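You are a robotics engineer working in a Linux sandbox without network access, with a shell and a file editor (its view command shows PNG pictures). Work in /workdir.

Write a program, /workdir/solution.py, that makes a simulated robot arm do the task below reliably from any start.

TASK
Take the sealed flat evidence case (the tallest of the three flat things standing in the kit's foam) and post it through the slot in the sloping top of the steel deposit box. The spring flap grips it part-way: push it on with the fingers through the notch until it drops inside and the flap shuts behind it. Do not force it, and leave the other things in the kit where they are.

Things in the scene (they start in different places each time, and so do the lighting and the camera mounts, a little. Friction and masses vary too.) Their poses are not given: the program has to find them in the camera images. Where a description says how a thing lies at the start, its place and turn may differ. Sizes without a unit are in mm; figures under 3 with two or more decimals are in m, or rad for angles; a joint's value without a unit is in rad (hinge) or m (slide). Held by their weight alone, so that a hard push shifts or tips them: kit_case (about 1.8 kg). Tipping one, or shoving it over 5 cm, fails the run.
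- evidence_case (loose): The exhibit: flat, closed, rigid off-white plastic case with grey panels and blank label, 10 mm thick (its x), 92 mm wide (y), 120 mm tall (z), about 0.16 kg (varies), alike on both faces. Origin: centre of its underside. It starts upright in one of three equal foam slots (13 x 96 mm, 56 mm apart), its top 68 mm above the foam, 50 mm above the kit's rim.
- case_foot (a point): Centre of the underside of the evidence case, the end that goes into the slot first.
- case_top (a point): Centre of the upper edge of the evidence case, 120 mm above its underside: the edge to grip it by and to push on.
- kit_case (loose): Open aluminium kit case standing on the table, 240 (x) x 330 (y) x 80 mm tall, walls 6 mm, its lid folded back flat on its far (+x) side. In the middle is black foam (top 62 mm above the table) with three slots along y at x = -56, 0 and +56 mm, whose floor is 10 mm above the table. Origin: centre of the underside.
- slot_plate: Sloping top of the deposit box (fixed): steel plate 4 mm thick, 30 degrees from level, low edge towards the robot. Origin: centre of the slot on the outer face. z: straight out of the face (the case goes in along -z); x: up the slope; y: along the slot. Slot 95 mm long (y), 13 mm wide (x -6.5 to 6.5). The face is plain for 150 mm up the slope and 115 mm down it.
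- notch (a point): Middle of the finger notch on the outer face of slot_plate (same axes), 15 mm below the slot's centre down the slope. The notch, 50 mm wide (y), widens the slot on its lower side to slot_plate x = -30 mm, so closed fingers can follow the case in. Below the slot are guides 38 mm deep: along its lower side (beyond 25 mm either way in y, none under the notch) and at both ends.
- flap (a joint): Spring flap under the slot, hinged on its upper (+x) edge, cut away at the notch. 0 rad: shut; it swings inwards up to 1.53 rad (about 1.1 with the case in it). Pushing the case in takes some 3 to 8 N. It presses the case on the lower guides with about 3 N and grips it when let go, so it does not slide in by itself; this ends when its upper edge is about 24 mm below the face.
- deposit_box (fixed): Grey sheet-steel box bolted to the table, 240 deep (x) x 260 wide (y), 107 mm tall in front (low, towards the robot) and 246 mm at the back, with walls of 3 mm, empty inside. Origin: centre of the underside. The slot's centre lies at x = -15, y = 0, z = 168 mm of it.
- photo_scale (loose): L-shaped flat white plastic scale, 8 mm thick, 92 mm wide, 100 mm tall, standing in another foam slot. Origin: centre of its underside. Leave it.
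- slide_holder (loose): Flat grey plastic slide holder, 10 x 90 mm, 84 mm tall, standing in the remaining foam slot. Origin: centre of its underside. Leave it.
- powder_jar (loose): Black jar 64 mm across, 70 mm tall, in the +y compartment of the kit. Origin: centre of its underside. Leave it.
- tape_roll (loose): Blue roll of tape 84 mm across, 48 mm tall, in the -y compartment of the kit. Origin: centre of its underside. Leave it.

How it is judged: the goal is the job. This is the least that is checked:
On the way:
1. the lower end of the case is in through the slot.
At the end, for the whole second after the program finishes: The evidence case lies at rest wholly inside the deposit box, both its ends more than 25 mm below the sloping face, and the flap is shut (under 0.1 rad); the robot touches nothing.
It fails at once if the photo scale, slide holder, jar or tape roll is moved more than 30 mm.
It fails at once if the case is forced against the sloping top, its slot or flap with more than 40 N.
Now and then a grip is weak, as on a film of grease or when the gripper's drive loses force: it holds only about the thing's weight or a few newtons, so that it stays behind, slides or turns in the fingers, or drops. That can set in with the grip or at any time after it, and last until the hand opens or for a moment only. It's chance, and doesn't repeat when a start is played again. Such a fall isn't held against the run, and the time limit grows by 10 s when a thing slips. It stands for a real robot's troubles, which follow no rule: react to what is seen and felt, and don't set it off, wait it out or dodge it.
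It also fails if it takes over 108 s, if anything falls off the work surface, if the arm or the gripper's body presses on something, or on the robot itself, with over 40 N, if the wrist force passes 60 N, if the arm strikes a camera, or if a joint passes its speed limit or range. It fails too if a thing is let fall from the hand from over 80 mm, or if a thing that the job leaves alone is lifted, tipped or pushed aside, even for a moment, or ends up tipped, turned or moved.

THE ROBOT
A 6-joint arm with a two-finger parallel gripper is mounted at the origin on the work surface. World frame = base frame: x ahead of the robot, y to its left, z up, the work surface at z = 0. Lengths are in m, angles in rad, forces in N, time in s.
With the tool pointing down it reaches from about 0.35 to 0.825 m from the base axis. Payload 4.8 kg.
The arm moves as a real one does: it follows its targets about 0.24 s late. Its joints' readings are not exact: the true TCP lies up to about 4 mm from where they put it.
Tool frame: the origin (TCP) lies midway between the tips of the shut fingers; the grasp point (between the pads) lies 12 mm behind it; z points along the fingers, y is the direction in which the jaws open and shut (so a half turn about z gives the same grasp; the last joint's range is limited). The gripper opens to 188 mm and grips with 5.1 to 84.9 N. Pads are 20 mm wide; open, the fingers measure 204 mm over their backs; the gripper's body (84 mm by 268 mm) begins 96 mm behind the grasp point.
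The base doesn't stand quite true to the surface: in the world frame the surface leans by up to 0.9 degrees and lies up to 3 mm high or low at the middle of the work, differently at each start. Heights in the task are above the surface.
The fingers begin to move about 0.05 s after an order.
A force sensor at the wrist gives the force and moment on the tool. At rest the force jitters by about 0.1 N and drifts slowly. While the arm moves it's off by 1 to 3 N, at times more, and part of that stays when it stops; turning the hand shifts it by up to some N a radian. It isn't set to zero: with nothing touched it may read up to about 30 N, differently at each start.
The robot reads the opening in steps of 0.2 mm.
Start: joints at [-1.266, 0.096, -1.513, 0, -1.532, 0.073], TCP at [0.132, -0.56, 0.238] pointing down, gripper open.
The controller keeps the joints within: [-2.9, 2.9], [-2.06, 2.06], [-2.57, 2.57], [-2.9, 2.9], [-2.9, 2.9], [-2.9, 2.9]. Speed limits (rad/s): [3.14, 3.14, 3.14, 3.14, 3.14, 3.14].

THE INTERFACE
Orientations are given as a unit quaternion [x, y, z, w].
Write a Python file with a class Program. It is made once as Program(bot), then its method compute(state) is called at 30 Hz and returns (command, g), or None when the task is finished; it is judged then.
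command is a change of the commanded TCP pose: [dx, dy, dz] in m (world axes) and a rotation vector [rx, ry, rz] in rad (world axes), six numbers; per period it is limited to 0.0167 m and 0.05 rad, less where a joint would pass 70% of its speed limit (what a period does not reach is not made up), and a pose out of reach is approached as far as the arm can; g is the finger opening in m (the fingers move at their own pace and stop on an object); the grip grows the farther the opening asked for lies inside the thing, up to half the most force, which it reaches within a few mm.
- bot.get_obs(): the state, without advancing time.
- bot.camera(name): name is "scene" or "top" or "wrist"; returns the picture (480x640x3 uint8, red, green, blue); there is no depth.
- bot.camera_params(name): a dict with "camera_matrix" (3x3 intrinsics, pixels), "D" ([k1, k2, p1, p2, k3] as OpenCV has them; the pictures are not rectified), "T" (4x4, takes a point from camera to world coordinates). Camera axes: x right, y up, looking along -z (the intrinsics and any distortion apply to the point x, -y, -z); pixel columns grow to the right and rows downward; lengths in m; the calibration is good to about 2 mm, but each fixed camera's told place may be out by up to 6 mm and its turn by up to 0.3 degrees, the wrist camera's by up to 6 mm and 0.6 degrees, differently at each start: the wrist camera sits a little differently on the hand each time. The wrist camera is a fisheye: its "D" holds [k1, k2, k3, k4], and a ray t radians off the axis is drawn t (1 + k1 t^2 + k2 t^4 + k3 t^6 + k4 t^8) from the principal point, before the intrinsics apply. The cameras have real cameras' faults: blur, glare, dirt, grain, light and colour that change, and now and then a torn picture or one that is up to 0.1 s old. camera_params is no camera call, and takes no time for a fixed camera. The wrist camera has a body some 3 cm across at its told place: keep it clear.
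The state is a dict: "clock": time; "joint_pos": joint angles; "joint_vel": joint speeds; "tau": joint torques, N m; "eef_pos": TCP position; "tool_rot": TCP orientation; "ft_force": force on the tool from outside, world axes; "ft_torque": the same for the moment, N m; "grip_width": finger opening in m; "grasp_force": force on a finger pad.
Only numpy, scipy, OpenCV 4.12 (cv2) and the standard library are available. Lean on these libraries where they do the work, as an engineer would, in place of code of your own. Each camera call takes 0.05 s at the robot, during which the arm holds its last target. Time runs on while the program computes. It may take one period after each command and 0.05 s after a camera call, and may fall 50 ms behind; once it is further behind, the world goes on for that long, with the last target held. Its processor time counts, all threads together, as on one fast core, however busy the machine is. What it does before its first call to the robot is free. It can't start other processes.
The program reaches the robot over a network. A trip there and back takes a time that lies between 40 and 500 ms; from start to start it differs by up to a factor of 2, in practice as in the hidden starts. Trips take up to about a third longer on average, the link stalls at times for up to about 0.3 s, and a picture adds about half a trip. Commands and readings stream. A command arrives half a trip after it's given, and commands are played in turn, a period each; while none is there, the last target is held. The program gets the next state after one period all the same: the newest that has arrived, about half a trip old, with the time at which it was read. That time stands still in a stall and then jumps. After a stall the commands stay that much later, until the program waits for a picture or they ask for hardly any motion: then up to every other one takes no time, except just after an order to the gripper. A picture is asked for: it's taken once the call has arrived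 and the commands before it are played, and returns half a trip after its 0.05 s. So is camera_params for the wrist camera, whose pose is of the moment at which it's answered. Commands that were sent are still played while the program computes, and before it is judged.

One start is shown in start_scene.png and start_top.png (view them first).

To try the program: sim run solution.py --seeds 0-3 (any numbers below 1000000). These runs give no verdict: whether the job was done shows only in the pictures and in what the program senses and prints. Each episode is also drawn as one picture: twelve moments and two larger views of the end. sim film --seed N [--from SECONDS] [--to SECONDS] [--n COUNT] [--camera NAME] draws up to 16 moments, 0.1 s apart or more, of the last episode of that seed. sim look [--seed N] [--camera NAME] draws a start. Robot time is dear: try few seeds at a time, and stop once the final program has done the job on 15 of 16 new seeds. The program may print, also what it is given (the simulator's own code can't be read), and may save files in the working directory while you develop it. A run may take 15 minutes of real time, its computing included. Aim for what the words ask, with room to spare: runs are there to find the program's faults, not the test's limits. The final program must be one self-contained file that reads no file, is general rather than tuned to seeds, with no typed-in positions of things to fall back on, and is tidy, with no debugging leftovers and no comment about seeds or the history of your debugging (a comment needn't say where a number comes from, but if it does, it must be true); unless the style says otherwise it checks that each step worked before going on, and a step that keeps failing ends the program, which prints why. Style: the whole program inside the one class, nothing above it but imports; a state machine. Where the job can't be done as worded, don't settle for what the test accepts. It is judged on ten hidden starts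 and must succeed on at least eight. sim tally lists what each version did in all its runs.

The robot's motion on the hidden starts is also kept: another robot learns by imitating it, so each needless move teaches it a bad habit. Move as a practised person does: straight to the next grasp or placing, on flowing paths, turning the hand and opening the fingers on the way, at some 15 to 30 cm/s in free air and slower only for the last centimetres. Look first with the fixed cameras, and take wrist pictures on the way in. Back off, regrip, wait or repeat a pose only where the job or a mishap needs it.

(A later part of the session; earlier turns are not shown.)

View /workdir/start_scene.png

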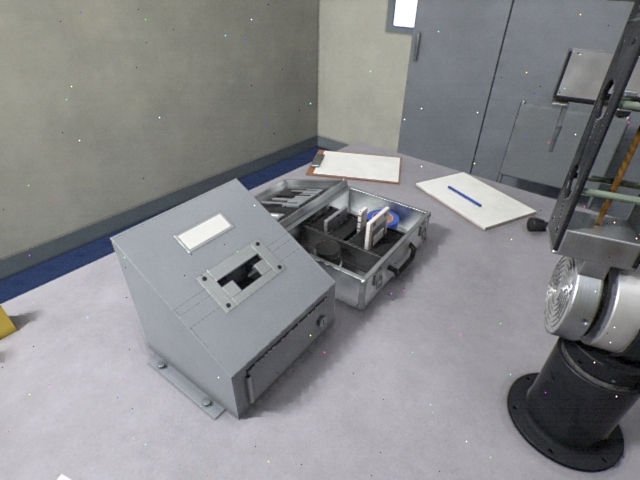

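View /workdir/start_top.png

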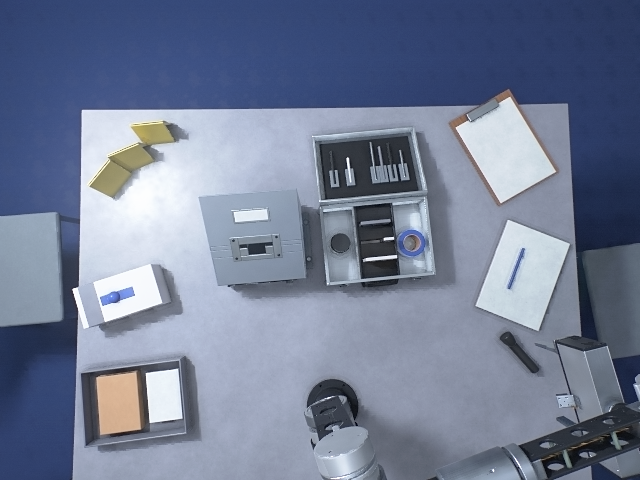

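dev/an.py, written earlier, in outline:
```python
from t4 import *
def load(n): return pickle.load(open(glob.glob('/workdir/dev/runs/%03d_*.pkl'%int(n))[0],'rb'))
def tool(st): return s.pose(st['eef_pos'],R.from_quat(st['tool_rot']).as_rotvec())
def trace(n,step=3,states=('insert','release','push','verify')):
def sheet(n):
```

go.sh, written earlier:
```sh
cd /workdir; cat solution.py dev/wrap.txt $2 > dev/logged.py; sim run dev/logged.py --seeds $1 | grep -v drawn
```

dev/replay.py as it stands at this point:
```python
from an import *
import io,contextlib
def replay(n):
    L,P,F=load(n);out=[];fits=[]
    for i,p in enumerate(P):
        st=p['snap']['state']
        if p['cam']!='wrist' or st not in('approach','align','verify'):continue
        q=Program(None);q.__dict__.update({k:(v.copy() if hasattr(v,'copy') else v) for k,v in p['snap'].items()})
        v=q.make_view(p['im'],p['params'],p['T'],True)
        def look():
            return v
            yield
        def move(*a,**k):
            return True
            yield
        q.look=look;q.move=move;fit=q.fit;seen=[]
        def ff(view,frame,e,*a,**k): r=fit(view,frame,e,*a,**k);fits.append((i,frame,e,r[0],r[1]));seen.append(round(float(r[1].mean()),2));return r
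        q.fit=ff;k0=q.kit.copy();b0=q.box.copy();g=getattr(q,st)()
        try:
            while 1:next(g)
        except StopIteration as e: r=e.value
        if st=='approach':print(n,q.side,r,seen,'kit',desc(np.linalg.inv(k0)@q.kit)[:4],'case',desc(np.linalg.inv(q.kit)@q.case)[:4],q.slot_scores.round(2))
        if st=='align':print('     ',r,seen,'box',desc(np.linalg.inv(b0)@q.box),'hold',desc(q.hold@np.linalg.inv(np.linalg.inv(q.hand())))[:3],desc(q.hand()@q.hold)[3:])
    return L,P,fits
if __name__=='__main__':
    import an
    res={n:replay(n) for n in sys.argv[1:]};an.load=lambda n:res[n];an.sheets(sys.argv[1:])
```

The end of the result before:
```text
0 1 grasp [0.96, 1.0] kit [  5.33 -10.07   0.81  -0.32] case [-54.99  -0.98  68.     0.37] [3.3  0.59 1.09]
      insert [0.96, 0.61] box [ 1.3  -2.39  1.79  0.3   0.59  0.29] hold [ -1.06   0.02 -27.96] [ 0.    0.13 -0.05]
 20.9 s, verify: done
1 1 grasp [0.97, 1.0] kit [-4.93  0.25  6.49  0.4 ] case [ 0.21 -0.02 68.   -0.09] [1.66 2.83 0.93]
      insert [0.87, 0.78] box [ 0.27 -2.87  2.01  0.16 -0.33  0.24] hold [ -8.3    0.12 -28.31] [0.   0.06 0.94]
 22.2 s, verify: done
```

```bash
cd /workdir/dev; sed -i "s/q.slot_scores.round(2))/q.slot_scores.round(1),'vs used',desc(np.linalg.inv(P[i+1]['snap']['case'])@q.case)[:3] if i+1<len(P) else '')/" replay.py; python3 replay.py 0 1; sh go.sh 2-9
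```

```text
0 1 grasp [0.96, 1.0] kit [  5.33 -10.07   0.81  -0.32] case [-54.99  -0.98  68.     0.37] [3.3 0.6 1.1] vs used [-0.02  1.07  0.35]
      insert [0.96, 0.61] box [ 1.3  -2.39  1.79  0.3   0.59  0.29] hold [ -1.06   0.02 -27.96] [ 0.    0.13 -0.05]
 20.9 s, verify: done
1 1 grasp [0.97, 1.0] kit [-4.93  0.25  6.49  0.4 ] case [ 0.21 -0.02 68.   -0.09] [1.7 2.8 0.9] vs used [ 0.   -5.03 -0.05]
      insert [0.87, 0.78] box [ 0.27 -2.87  2.01  0.16 -0.33  0.24] hold [ -8.3    0.12 -28.31] [0.   0.06 0.94]
 22.2 s, verify: done
seed 2: ran (23.69 s, 0.12 s of it while the program computed)
  peaks (forces smoothed over 0.04 s; joint_speed as a share of its limit): {'wrist_N': 6.07, 'joint_speed': 0.25}
  printed:
    LOG 004_8812
     22.2 s, verify: done
seed 3: ran (25.6 s, 0.13 s of it while the program computed)
  peaks (forces smoothed over 0.04 s; joint_speed as a share of its limit): {'wrist_N': 32.78, 'joint_speed': 0.4}
  printed:
    LOG 002_8815
     12.7 s, insert: the case catches with 15 N, backing out
     24.2 s, verify: done
seed 4: ran (22.87 s, 0.5 s of it while the program computed)
  peaks (forces smoothed over 0.04 s; joint_speed as a share of its limit): {'wrist_N': 4.41, 'joint_speed': 0.25}
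  printed:
    LOG 005_8816
     12.5 s, align: the case's foot is not clear in the wrist picture
     14.2 s, align: the case's foot is not clear in the wrist picture
     15.8 s, align: the case's foot is not clear in the wrist picture
     17.4 s, align: the case's foot is not clear in the wrist picture
     19.1 s, align: the case's foot is not clear in the wrist picture
     20.7 s, align: the case's foot is not clear in the wrist picture
     21.1 s, align: giving up, step 'align' keeps failing
seed 5: ran (19.17 s, 0.17 s of it while the program computed)
  peaks (forces smoothed over 0.04 s; joint_speed as a share of its limit): {'wrist_N': 7.52, 'joint_speed': 0.26}
  printed:
    LOG 003_8814
     10.7 s, align: the case's foot is not clear in the wrist picture
     12.0 s, align: the case's foot is not clear in the wrist picture
     13.3 s, align: the case's foot is not clear in the wrist picture
     14.6 s, align: the case's foot is not clear in the wrist picture
     15.9 s, align: the case's foot is not clear in the wrist picture
     17.2 s, align: the case's foot is not clear in the wrist picture
     17.6 s, align: giving up, step 'align' keeps failing
seed 6: ran (22.86 s, 0.27 s of it while the program computed)
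  peaks (forces smoothed over 0.04 s; joint_speed as a share of its limit): {'wrist_N': 5.98, 'joint_speed': 0.23}
  printed:
    LOG 006_10162
     21.4 s, verify: done
seed 7: ran (22.94 s, 0.19 s of it while the program computed)
  peaks (forces smoothed over 0.04 s; joint_speed as a share of its limit): {'wrist_N': 7.88, 'joint_speed': 0.28}
  printed:
    LOG 007_10242
     21.5 s, verify: done
seed 8: ran (28.67 s, 0.21 s of it while the program computed)
  peaks (forces smoothed over 0.04 s; joint_speed as a share of its limit): {'wrist_N': 27.21, 'joint_speed': 0.28}
  printed:
    LOG 008_10287
     14.8 s, insert: the case catches with 14 N, backing out
     27.2 s, verify: done
seed 9: ran (21.32 s, 0.18 s of it while the program computed)
  peaks (forces smoothed over 0.04 s; joint_speed as a share of its limit): {'wrist_N': 6.26, 'joint_speed': 0.27}
  printed:
    LOG 009_10590
     19.9 s, verify: done
8 run
```

```bash
cd /workdir/dev; python3 replay.py 2 3 4 5 6 7 8 9 | grep -v clear; python3 - <<'E'
from an import *
o=[]
for n in range(2,10):
    x=sheet(n);o+=x[:2]+([x[2]] if n in(2,8) else [])
save('a',np.vstack([np.hstack(o[i:i+6]) for i in range(0,len(o),6)]))
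E
python3 an.py t 2 | head -60; python3 an.py t 8 | head -50
```

View /workdir/dev/a.png

```text
2 1 grasp [0.97, 0.98] kit [1.83 2.8  1.15 0.24] case [-56.99   2.68  68.     0.05] [3.2 1.2 0.5] vs used [0. 0. 0.]
      insert [0.71, 0.44] box [-0.59  1.92 -3.16 -0.61 -0.48 -0.03] hold [ -2.27   0.11 -27.97] [ 0.    0.03 -0.35]
      insert [0.68, 0.56] box [-0.39 -0.92  0.09 -0.05 -0.15  0.3 ] hold [  0.86   0.26 -27.83] [-0.01 -0.16  0.13]
 24.2 s, verify: done
3 1 grasp [0.98, 0.92] kit [ 3.9   1.09 -0.04  0.21] case [56.07  1.05 68.    0.17] [0.5 1.7 3.4] vs used [0. 0. 0.]
      align [0.85, 0.44] box [-2.95  0.76  2.17  0.13 -0.31  0.64] hold [ -0.   0. -28.] [-0.  0.  0.]
      align [0.85, 0.44] box [-1.4  -0.89  2.9  -0.44 -0.44  0.08] hold [ -0.   0. -28.] [-0.  0.  0.]
      align [0.95, 0.42] box [ 0.5  -0.01 -1.46  0.23  0.02  0.22] hold [ -0.   0. -28.] [-0.  0.  0.]
      align [0.95, 0.44] box [ 0.36  0.04 -0.5   0.21  0.09  0.26] hold [ -0.   0. -28.] [-0.  0.  0.]
      align [0.88, 0.44] box [ 0.33  0.11 -0.44  0.16  0.03  0.22] hold [ -0.   0. -28.] [-0.  0.  0.]
      align [0.87, 0.44] box [ 0.19 -0.01 -0.3   0.17  0.03  0.11] hold [ -0.   0. -28.] [-0.  0.  0.]
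4 -1 grasp [0.97, 1.0] kit [-5.54  0.37  2.69  0.07] case [-0.21  0.1  68.   -0.05] [1.3 3.4 1.9] vs used [0. 0. 0.]
      insert [0.99, 0.81] box [-1.04 -0.5  -0.81 -0.1   0.06  0.33] hold [ -1.21  -0.08 -27.84] [-0.    0.01  0.34]
 22.2 s, verify: done
5 -1 grasp [0.97, 1.0] kit [4.91 3.38 3.8  0.45] case [ 0.36  0.63 68.   -0.09] [1.7 3.3 0.7] vs used [-0.  0.  0.]
      align [0.91, 0.39] box [ 4.05 -0.21  4.82 -0.05  0.36 -0.05] hold [  0.   0. -28.] [0. 0. 0.]
      align [0.91, 0.39] box [-0.22  0.36 -0.03 -0.02  0.09 -0.23] hold [  0.   0. -28.] [0. 0. 0.]
      align [0.91, 0.39] box [ 0.08 -0.32 -0.49 -0.22  0.07 -0.3 ] hold [  0.   0. -28.] [0. 0. 0.]
      align [0.92, 0.39] box [ 0.23  0.02  0.12 -0.    0.02 -0.  ] hold [  0.   0. -28.] [0. 0. 0.]
      align [0.92, 0.39] box [-0.3   0.16 -0.02  0.02 -0.04 -0.04] hold [  0.   0. -28.] [0. 0. 0.]
      align [0.91, 0.36] box [ 0.06 -0.12  0.64 -0.01 -0.05  0.02] hold [  0.   0. -28.] [0. 0. 0.]
6 -1 grasp [0.96, 1.0] kit [ 3.63  5.45  2.11 -0.45] case [ 0.59  1.35 68.    0.3 ] [1.  2.9 1.8] vs used [0. 0. 0.]
      insert [0.76, 0.89] box [ 1.05  0.66  3.4  -0.46  0.17 -0.11] hold [ -0.5   -0.   -27.94] [ 0.01 -0.05  0.08]
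 21.4 s, verify: done
7 -1 grasp [0.97, 0.95] kit [ 3.15  1.64  1.79 -0.14] case [-57.02  -1.06  68.    -0.  ] [3.3 1.4 0.7] vs used [0. 0. 0.]
      insert [0.88, 0.75] box [ 1.23  3.31  4.76 -0.51 -0.42  0.39] hold [ -2.24  -0.02 -27.92] [-0.    0.07  0.44]
 21.5 s, verify: done
8 -1 grasp [0.97, 1.0] kit [-1.33  4.65  0.8   0.13] case [ 0.42  0.63 68.   -0.09] [1.  3.6 1.9] vs used [0. 0. 0.]
      insert [0.94, 0.81] box [ 2.27  2.22  2.11 -0.05  0.27 -0.17] hold [ -1.44   0.03 -27.86] [-0.   -0.03 -0.1 ]
      insert [0.94, 0.78] box [-1.07  0.26 -0.19 -0.15  0.14 -0.12] hold [ -1.42   0.08 -27.68] [-0.01 -0.06 -0.11]
 27.2 s, verify: done
9 -1 grasp [0.97, 1.0] kit [-4.84 -2.32  1.95 -0.19] case [ 1.21  0.12 68.    0.24] [1.  3.2 2.2] vs used [0. 0. 0.]
      insert [0.86, 0.78] box [-3.17  3.42 -0.39  0.14  0.78  0.13] hold [ -2.74  -0.1  -28.06] [ 0.02 -0.07 -0.45]
 19.9 s, verify: done
-- survey 0.00 
-- approach 0.00 
-- grasp 4.41 
-- carry 6.56 [  0.   0. -28.  90.   0. 180.]
-- align 9.93 [  0.   0. -28.  90.   0. 180.]
-- insert 10.40 [ -2.27   0.11 -27.97  90.    -0.03 179.65]
10.97 [ -4.1 -30.4  39.7] [ -4.4 -31.5  40.5] [0. 0. 0.] 9.7 42
11.06 [ -3.6 -26.6  37. ] [ -4.4 -31.4  40.4] [-0.2 -0.   0.3] 9.7 42
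11.16 [ -2.9 -21.1  33.1] [ -4.4 -31.3  40.4] [-0.  -0.  -0.1] 9.7 42
11.27 [ -2.1 -15.6  29.1] [ -4.4 -31.3  40.4] [-0.2 -0.2  0. ] 9.7 42
11.37 [ -1.4 -10.1  25.2] [ -4.3 -30.9  40. ] [0.2 0.  0.5] 9.7 42
11.46 [-0.6 -4.6 21.3] [ -4.5 -29.6  38.5] [-0.5 -0.6  0.3] 9.7 42
11.56 [-0.1 -0.8 18.6] [ -5.1 -26.9  35.1] [-0.2 -0.1  0.3] 9.7 42
11.66 [-0. -0. 18.] [ -5.6 -23.2  31. ] [-0.1 -0.5 -0.4] 9.7 42
11.76 [-0.  -0.  15.5] [ -3.9 -17.6  28.2] [-0.  -0.1 -0.3] 9.7 42
11.86 [-0.  -0.  12.8] [ -2.5 -11.9  25.1] [-0.1  0.2 -0.8] 9.7 42
11.97 [-0. -0. 10.] [-1.5 -6.5 21.9] [-0.1  0.4 -0.5] 9.7 42
12.06 [-0.  -0.   7.2] [-0.9 -3.5 20. ] [-0.1  0.1  0. ] 9.7 42
12.17 [-0.  -0.   4.4] [-0.6 -1.3 18. ] [ 0.1 -0.2 -0.2] 9.7 42
12.27 [-0.  -0.   1.6] [-0.4  0.8 16.5] [-0.1 -0.   0.6] 9.7 42
12.37 [-0.   0.  -1.2] [ 0.4  2.2 15. ] [-0.3 -0.2  0.1] 9.7 42
12.47 [-0.   0.  -3.6] [ 1.8  2.9 13.2] [ 0.1 -0.1  0.4] 9.7 42
12.56 [-0. -0. -5.] [1.4 2.  9.9] [ 0.4  0.1 -0.2] 9.7 42
12.67 [-0.  -0.  -5.7] [1.1 1.1 6.6] [-1.6 -1.9  9. ] 9.7 42
12.77 [-0.   0.  -4.9] [2.4 1.  6. ] [-3.3 -4.5 24.1] 9.7 43
12.86 [-0.   0.  -0.9] [3.1 0.6 5.6] [-5.  -5.6 23.3] 9.7 43
12.97 [-0.   0.   4.7] [3.7 0.2 4.3] [-4.  -7.3 25.5] 9.9 42
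13.07 [-0.  -0.  10.3] [4.3 0.2 3.7] [-5.6 -7.7 32.6] 9.9 43
13.17 [-0.  -0.  14.2] [4.4 0.1 3.7] [-5.7 -8.3 33.9] 9.9 43
13.27 [-0.5 -1.7 16.5] [4.4 0.1 3.7] [-5.7 -8.2 33.4] 9.9 43
13.37 [-1.8 -6.5 20.8] [ 3.5 -0.1  3.7] [-3.2 -5.4 26. ] 9.7 42
13.47 [ -3.3 -12.1  25.7] [2.3 0.1 4.1] [ 1.1 -1.8 15.1] 9.7 42
13.57 [ -4.8 -17.6  30.6] [-0.7 -2.2  4.9] [-2.  -0.7 -1.4] 9.7 42
13.66 [ -6.2 -22.9  35.3] [-0.6 -4.4  8. ] [ 0.2  0.  -0.1] 9.7 42
13.77 [ -6.9 -25.7  37.8] [-0.3 -6.4 13.6] [-0.1 -0.9  0.6] 9.7 42
-- align 13.86 [ -2.27   0.11 -27.97  90.    -0.03 179.65]
-- insert 14.33 [   0.86    0.26  -27.83   90.01    0.16 -179.87]
14.79 [ -5.9 -20.6  37.5] [ -6.  -20.8  37.8] [-0.5  0.3 -0.1] 9.7 42
14.89 [ -5.2 -18.2  35.2] [ -6.  -20.8  37.8] [-0.5  0.3  0. ] 9.7 42
14.99 [ -3.9 -13.6  30.9] [ -6.  -20.8  37.8] [-0.2 -0.  -0.1] 9.7 42
15.09 [-2.5 -8.8 26.3] [ -6.  -20.8  37.8] [-0.2  0.1 -0.2] 9.7 42
15.18 [-1.2 -4.  21.8] [ -6.  -20.8  37.8] [-0.4  0.  -0. ] 9.7 42
15.29 [-0.2 -0.7 18.6] [ -6.1 -20.7  37.4] [ 0.3 -1.   1.5] 9.7 42
15.38 [ 0. -0. 18.] [ -7.4 -18.4  33.8] [ 0.8 -0.  -0.1] 9.7 42
15.48 [ 0.  -0.  15.5] [ -7.5 -13.9  29.8] [ 0.1  0.  -0.1] 9.7 42
15.58 [ 0.  -0.  12.8] [-6.  -8.8 26.1] [-0.4  0.6 -0.1] 9.7 42
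15.68 [ 0. -0. 10.] [-4.1 -4.8 22.6] [ 0.5  0.4 -0.6] 9.7 42
15.78 [ 0.  -0.   7.2] [-2.3 -2.4 20.2] [ 0.4  0.2 -0.4] 9.7 42
15.88 [ 0.  -0.   4.4] [-1.3 -1.1 18.1] [-0.  -0.1 -0.1] 9.7 42
15.98 [ 0.  -0.   1.6] [-0.4 -0.3 16.1] [ 0.4 -0.8 -0.3] 9.7 42
16.09 [ 0.  -0.  -1.2] [ 0.9  0.6 14.3] [-0.9 -0.2 -0.3] 9.7 42
16.19 [ 0.  -0.  -3.6] [ 2.3  1.6 12.7] [ 0.4 -0.2  0.4] 9.7 42
16.29 [ 0. -0. -5.] [1.9 1.3 9.5] [ 0.1 -0.2  0.5] 9.7 42
16.38 [ 0.  -0.  -5.7] [1.1 0.8 6.2] [ 0.  -0.2  0. ] 9.7 42
16.49 [ 0.  -0.  -5.9] [0.6 0.4 2.8] [-0.5 -0.   1.6] 9.7 42
16.59 [ 0.  -0.  -6.5] [0.6 0.6 0.5] [-0.3 -0.1  3.6] 9.7 42
16.69 [ 0.  -0.  -7.7] [ 0.4  0.8 -1.6] [-0.  -0.7  3.9] 9.7 42
16.78 [ 0.  -0.  -9.3] [ 0.4  0.8 -3.2] [ 0.3 -0.1  3.7] 9.7 42
16.89 [ -0.   -0.  -10.9] [ 0.2  0.8 -4.3] [-0.1 -0.   4. ] 9.7 42
16.99 [  0.   -0.  -12.3] [ 0.2  0.7 -5.2] [0.5 0.2 3.9] 9.7 42
-- survey 0.00 
-- approach 0.00 
-- grasp 6.03 
-- carry 8.51 [ -0.  -0. -28. -90.   0. 180.]
-- align 11.64 [ -0.  -0. -28. -90.   0. 180.]
-- insert 12.11 [ -1.44   0.03 -27.86 -90.     0.03 179.9 ]
12.11 [-10.1  24.9  37.2] [-19.3  29.1  39.5] [0. 0. 0.] 9.7 42
12.83 [-9.5 23.4 36. ] [-10.4  25.1  37.3] [ 0.1 -0.3 -0.1] 9.7 42
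12.93 [-7.8 19.1 32.7] [-10.4  25.   37.3] [-0.1 -0.1 -0.3] 9.7 42
13.03 [-5.8 14.1 28.9] [-10.3  25.   37.3] [ 0.1 -0.4 -0.2] 9.7 42
13.13 [-3.7  9.1 25. ] [-10.3  24.9  37.3] [-0.4 -0.4 -0.3] 9.7 42
13.23 [-1.7  4.2 21.2] [-10.3  24.9  37.3] [-0.3 -0.2 -0.4] 9.7 42
13.32 [-0.3  0.7 18.5] [-10.   24.6  37.1] [-0.2  0.4  0.2] 9.7 42
13.43 [ 0.  0. 18.] [-9.2 22.8 35.7] [-0.3 -0.   0.3] 9.7 42
13.53 [ 0.   0.  15.5] [-7.9 19.5 33.1] [ 0.3 -0.9 -0.3] 9.7 42
13.62 [-0.   0.  12.8] [-6.4 15.7 30.2] [ 0.4 -0.   0.6] 9.7 42
13.73 [ 0.  0. 10.] [-4.5 10.7 26.4] [-1.  -0.2  0. ] 9.7 42
13.83 [0.  0.  7.2] [-2.8  6.3 23. ] [ 0.5 -0.3 -0.5] 9.7 42
13.93 [ 0.  -0.   4.4] [-1.5  3.2 20.5] [0.1 0.  0.1] 9.7 42
14.03 [-0.   0.   1.6] [-0.7  1.5 18.6] [-0.6 -0.2  0.2] 9.7 42
14.12 [-0.   0.  -1.2] [-0.3  0.7 16.6] [-0.4 -0.2  0.3] 9.7 42
14.22 [ 0.   0.  -3.6] [ 0.2  0.  14.5] [-0.1 -0.5 -0.3] 9.7 42
14.32 [-0.  0. -5.] [ 1.  -0.9 12.5] [ 0.2 -0.  -0.1] 9.7 42
14.43 [-0.  -0.  -5.7] [ 1.9 -1.9 10.6] [ 0.1 -0.7 -0.4] 9.7 42
14.53 [ 0.   0.  -5.9] [ 2.9 -2.6  8.2] [ 0.5 -0.1  0.5] 9.7 42
14.63 [ 0.  0. -6.] [ 1.7 -1.9  4.6] [-0.3 -0.2 -0.5] 9.7 42
14.73 [ 0.   0.  -6.2] [ 0.9 -1.2  1.3] [-0.2 -0.4 -0.3] 9.7 42
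14.83 [ 0.   0.  -6.7] [ 1.2 -1.3  0.3] [-2.2  1.5 13.7] 9.7 42
14.93 [ 0.   0.  -4.9] [ 1.3 -1.5  0.2] [-3.6  3.2 22.6] 9.7 42
15.03 [-0.   0.   0.2] [ 1.5 -1.6  0.1] [-4.1  4.  27.3] 9.7 43
15.13 [-0.   0.   6.1] [ 1.5 -1.7  0.1] [-4.6  4.4 28.3] 9.7 43
15.23 [-0.   0.  11.7] [ 1.6 -1.7  0.1] [-5.1  4.6 28.7] 9.7 43
15.33 [-0.1  0.3 15. ] [ 1.7 -1.8  0.1] [-5.6  4.7 28.9] 9.7 43
15.43 [-0.8  3.1 17.7] [ 1.7 -1.8  0.1] [-5.2  4.6 29. ] 9.7 43
15.53 [-2.3  8.4 22.4] [ 1.7 -1.8  0.1] [-5.3  4.8 28.6] 9.7 43
15.62 [-3.7 13.9 27.3] [ 1.7 -1.9  0.3] [-0.7  2.1 19.6] 9.7 42
15.73 [-5.2 19.5 32.3] [-0.6  1.2  0.7] [-1.7 -1.6 -1.2] 9.7 42
15.82 [-6.5 24.3 36.5] [-1.6  4.2  3.9] [ 0.5 -0.5  0.5] 9.7 42
15.93 [-7. 26. 38.] [-2.9  5.1  8.3] [-0.4 -0.4 -0.9] 9.7 42
-- align 16.00 [ -1.44   0.03 -27.86 -90.     0.03 179.9 ]
-- insert 16.47 [ -1.42   0.08 -27.68 -89.99   0.06 179.89]
17.20 [-5.9 24.8 36.9] [-6.2 25.6 37.6] [-0.2 -0.2 -0.3] 9.7 42
17.30 [-5. 21. 34.] [-6.2 25.6 37.6] [-0.2 -0.4 -0.2] 9.7 42
17.40 [-3.7 15.5 29.8] [-6.2 25.6 37.6] [-0.3 -0.1 -0.1] 9.7 42
17.49 [-2.4 10.  25.7] [-6.2 25.6 37.6] [ 0.1 -0.4 -0.1] 9.7 42
17.59 [-1.1  4.6 21.5] [-6.2 25.6 37.6] [-0.2 -0.3 -0.1] 9.7 42
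17.69 [-0.2  0.8 18.6] [-6.2 25.6 37.6] [-0.1 -0.4  0.1] 9.7 42
17.80 [-0. -0. 18.] [-6.2 25.6 37.5] [-0.5  0.3  0.7] 9.7 42
17.90 [-0.  -0.  15.5] [-8.3 25.  33.6] [-1.7  0.2  0.1] 9.7 42
17.98 [-0.  -0.  12.8] [-7.1 23.1 30.1] [ 0.1  0.7 -0.8] 9.7 42
Exception ignored on flushing sys.stdout:
BrokenPipeError: [Errno 32] Broken pipe
```

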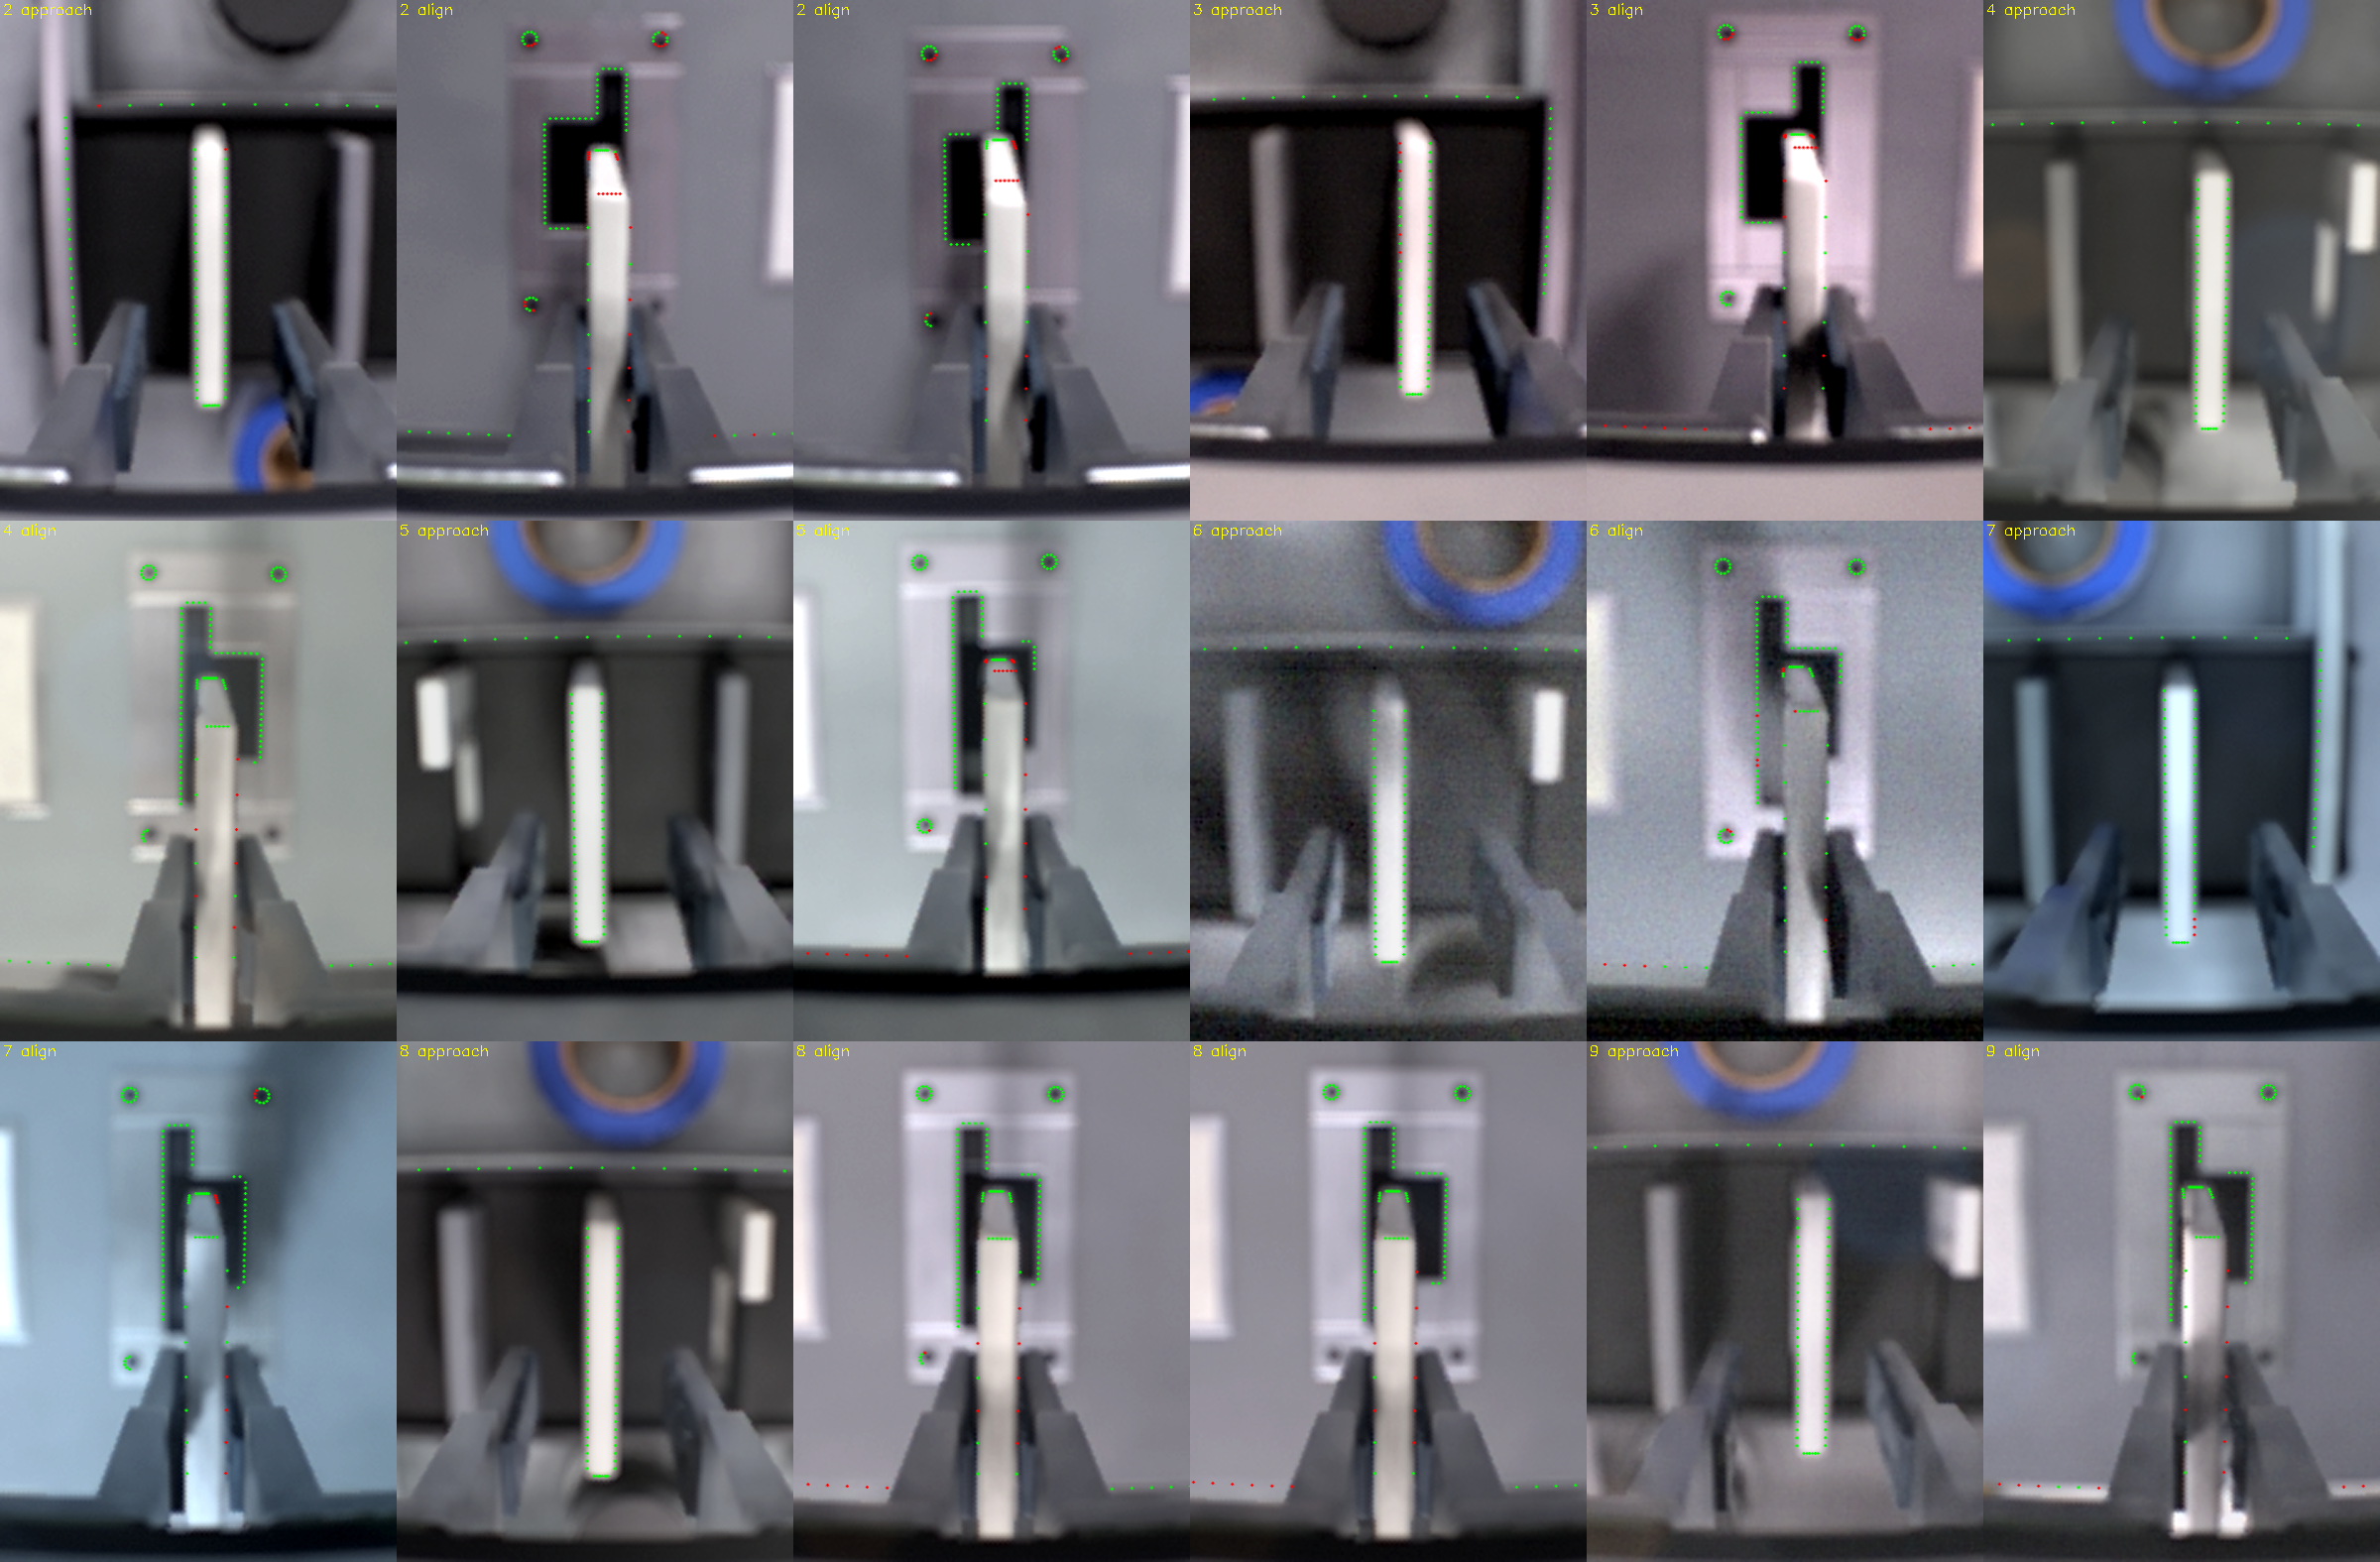

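```bash
cd /workdir/dev; cat > full.py <<'E'
from an import *
import replay
o=[]
for n in sys.argv[1:]:
    L,P,F=replay.replay(n)
    j,f0,e,f1,seen=[f for f in F if P[f[0]]['snap']['state']=='align'][0];p=P[j]
    v=s.make_view(p['im'],p['params'],p['T'],True);o.append(draw(s,p['im'],v,f1,e,(170,60,500,330),2,seen))
o+=[o[0]*0]*(-len(o)%3);save('a',np.vstack([np.hstack(o[i:i+3]) for i in range(0,len(o),3)]))
E
python3 full.py 0 1 2 3 5 6 7 8 9 >/dev/null; cat > ct.py <<'E'
from an import *
def contact(n):
    L,P,F=load(n);seg=[];cur=[]
    for l in L:
        if l['state']=='insert':cur.append(l)
        elif cur:seg.append(cur);cur=[]
    for c in seg:
        Pi=np.linalg.inv(c[-1]['plate']);H=c[-1]['hold']@s.pose((0,0,-.12))
        X=np.array([(Pi@tool(l['st'])@H)[:3,3]*1e3 for l in c]);Fo=np.array([Pi[:3,:3]@l['st']['ft_force'] for l in c])
        m=(X[:,2]>8)&(X[:,2]<20);Fo-=np.median(Fo[m],0) if m.any() else Fo[0]
        k=np.argmax((Fo[:,2]>2)&(X[:,2]<12));near=(X[:,2]<6)&(X[:,2]>-1);deep=(X[:,2]<-15)
        print(n,'contact',X[k].round(1),'max lat near',abs(X[near,:2]).max(0).round(1) if near.any() else '','Fmax',abs(Fo).max(0).round(1),'deep F',Fo[deep].mean(0).round(1) if deep.any() else 'STUB','T %.1f'%(len(c)/30))
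if __name__=='__main__':
    for n in sys.argv[1:]:contact(n)
E
python3 ct.py 0 1 2 4 6 7 8 9
```

View /workdir/dev/a.png

```text
0 contact [ 0.1  0.2 -4.8] max lat near [1.5 0.8] Fmax [3.9 1.  4.2] deep F [-2.8 -0.   1. ] T 4.0
1 contact [ 0.1 -0.1 -0.3] max lat near [0.2 0.3] Fmax [3.7 1.8 3.9] deep F [-2.9  0.5  0.8] T 4.0
2 contact [1.1 1.1 6.6] max lat near [4.5 3.1] Fmax [ 5.7  8.3 33.8] deep F STUB T 3.0
2 contact [0.6 0.5 2. ] max lat near [0.9 0.8] Fmax [3.  1.4 4.6] deep F [2.1 0.5 1.8] T 3.8
4 contact [ 0.  -1.4 -3.8] max lat near [2.1 1.2] Fmax [3.6 2.  5.3] deep F [-2.9  0.1  1.7] T 4.2
6 contact [ 0.1 -0.  -6.5] max lat near [2.2 2.3] Fmax [3.7 1.2 5.6] deep F [-2.8  0.2  1.7] T 3.9
7 contact [-0.1 -0.  -0.2] max lat near [0.1 0.1] Fmax [3.4 1.1 4.7] deep F [-2.8 -0.1  1. ] T 4.1
8 contact [ 0.7 -1.   0.3] max lat near [2.3 4.7] Fmax [ 5.5  5.1 29.2] deep F STUB T 3.3
8 contact [ 0.2 -0.1 -4.6] max lat near [1.7 1.6] Fmax [3.4 1.  5.1] deep F [-2.4 -0.1  1.7] T 4.1
9 contact [-0.   0.2 -2.8] max lat near [0.2 0.1] Fmax [3.2 1.3 4.9] deep F [-2.2  0.4  1.2] T 3.9
```

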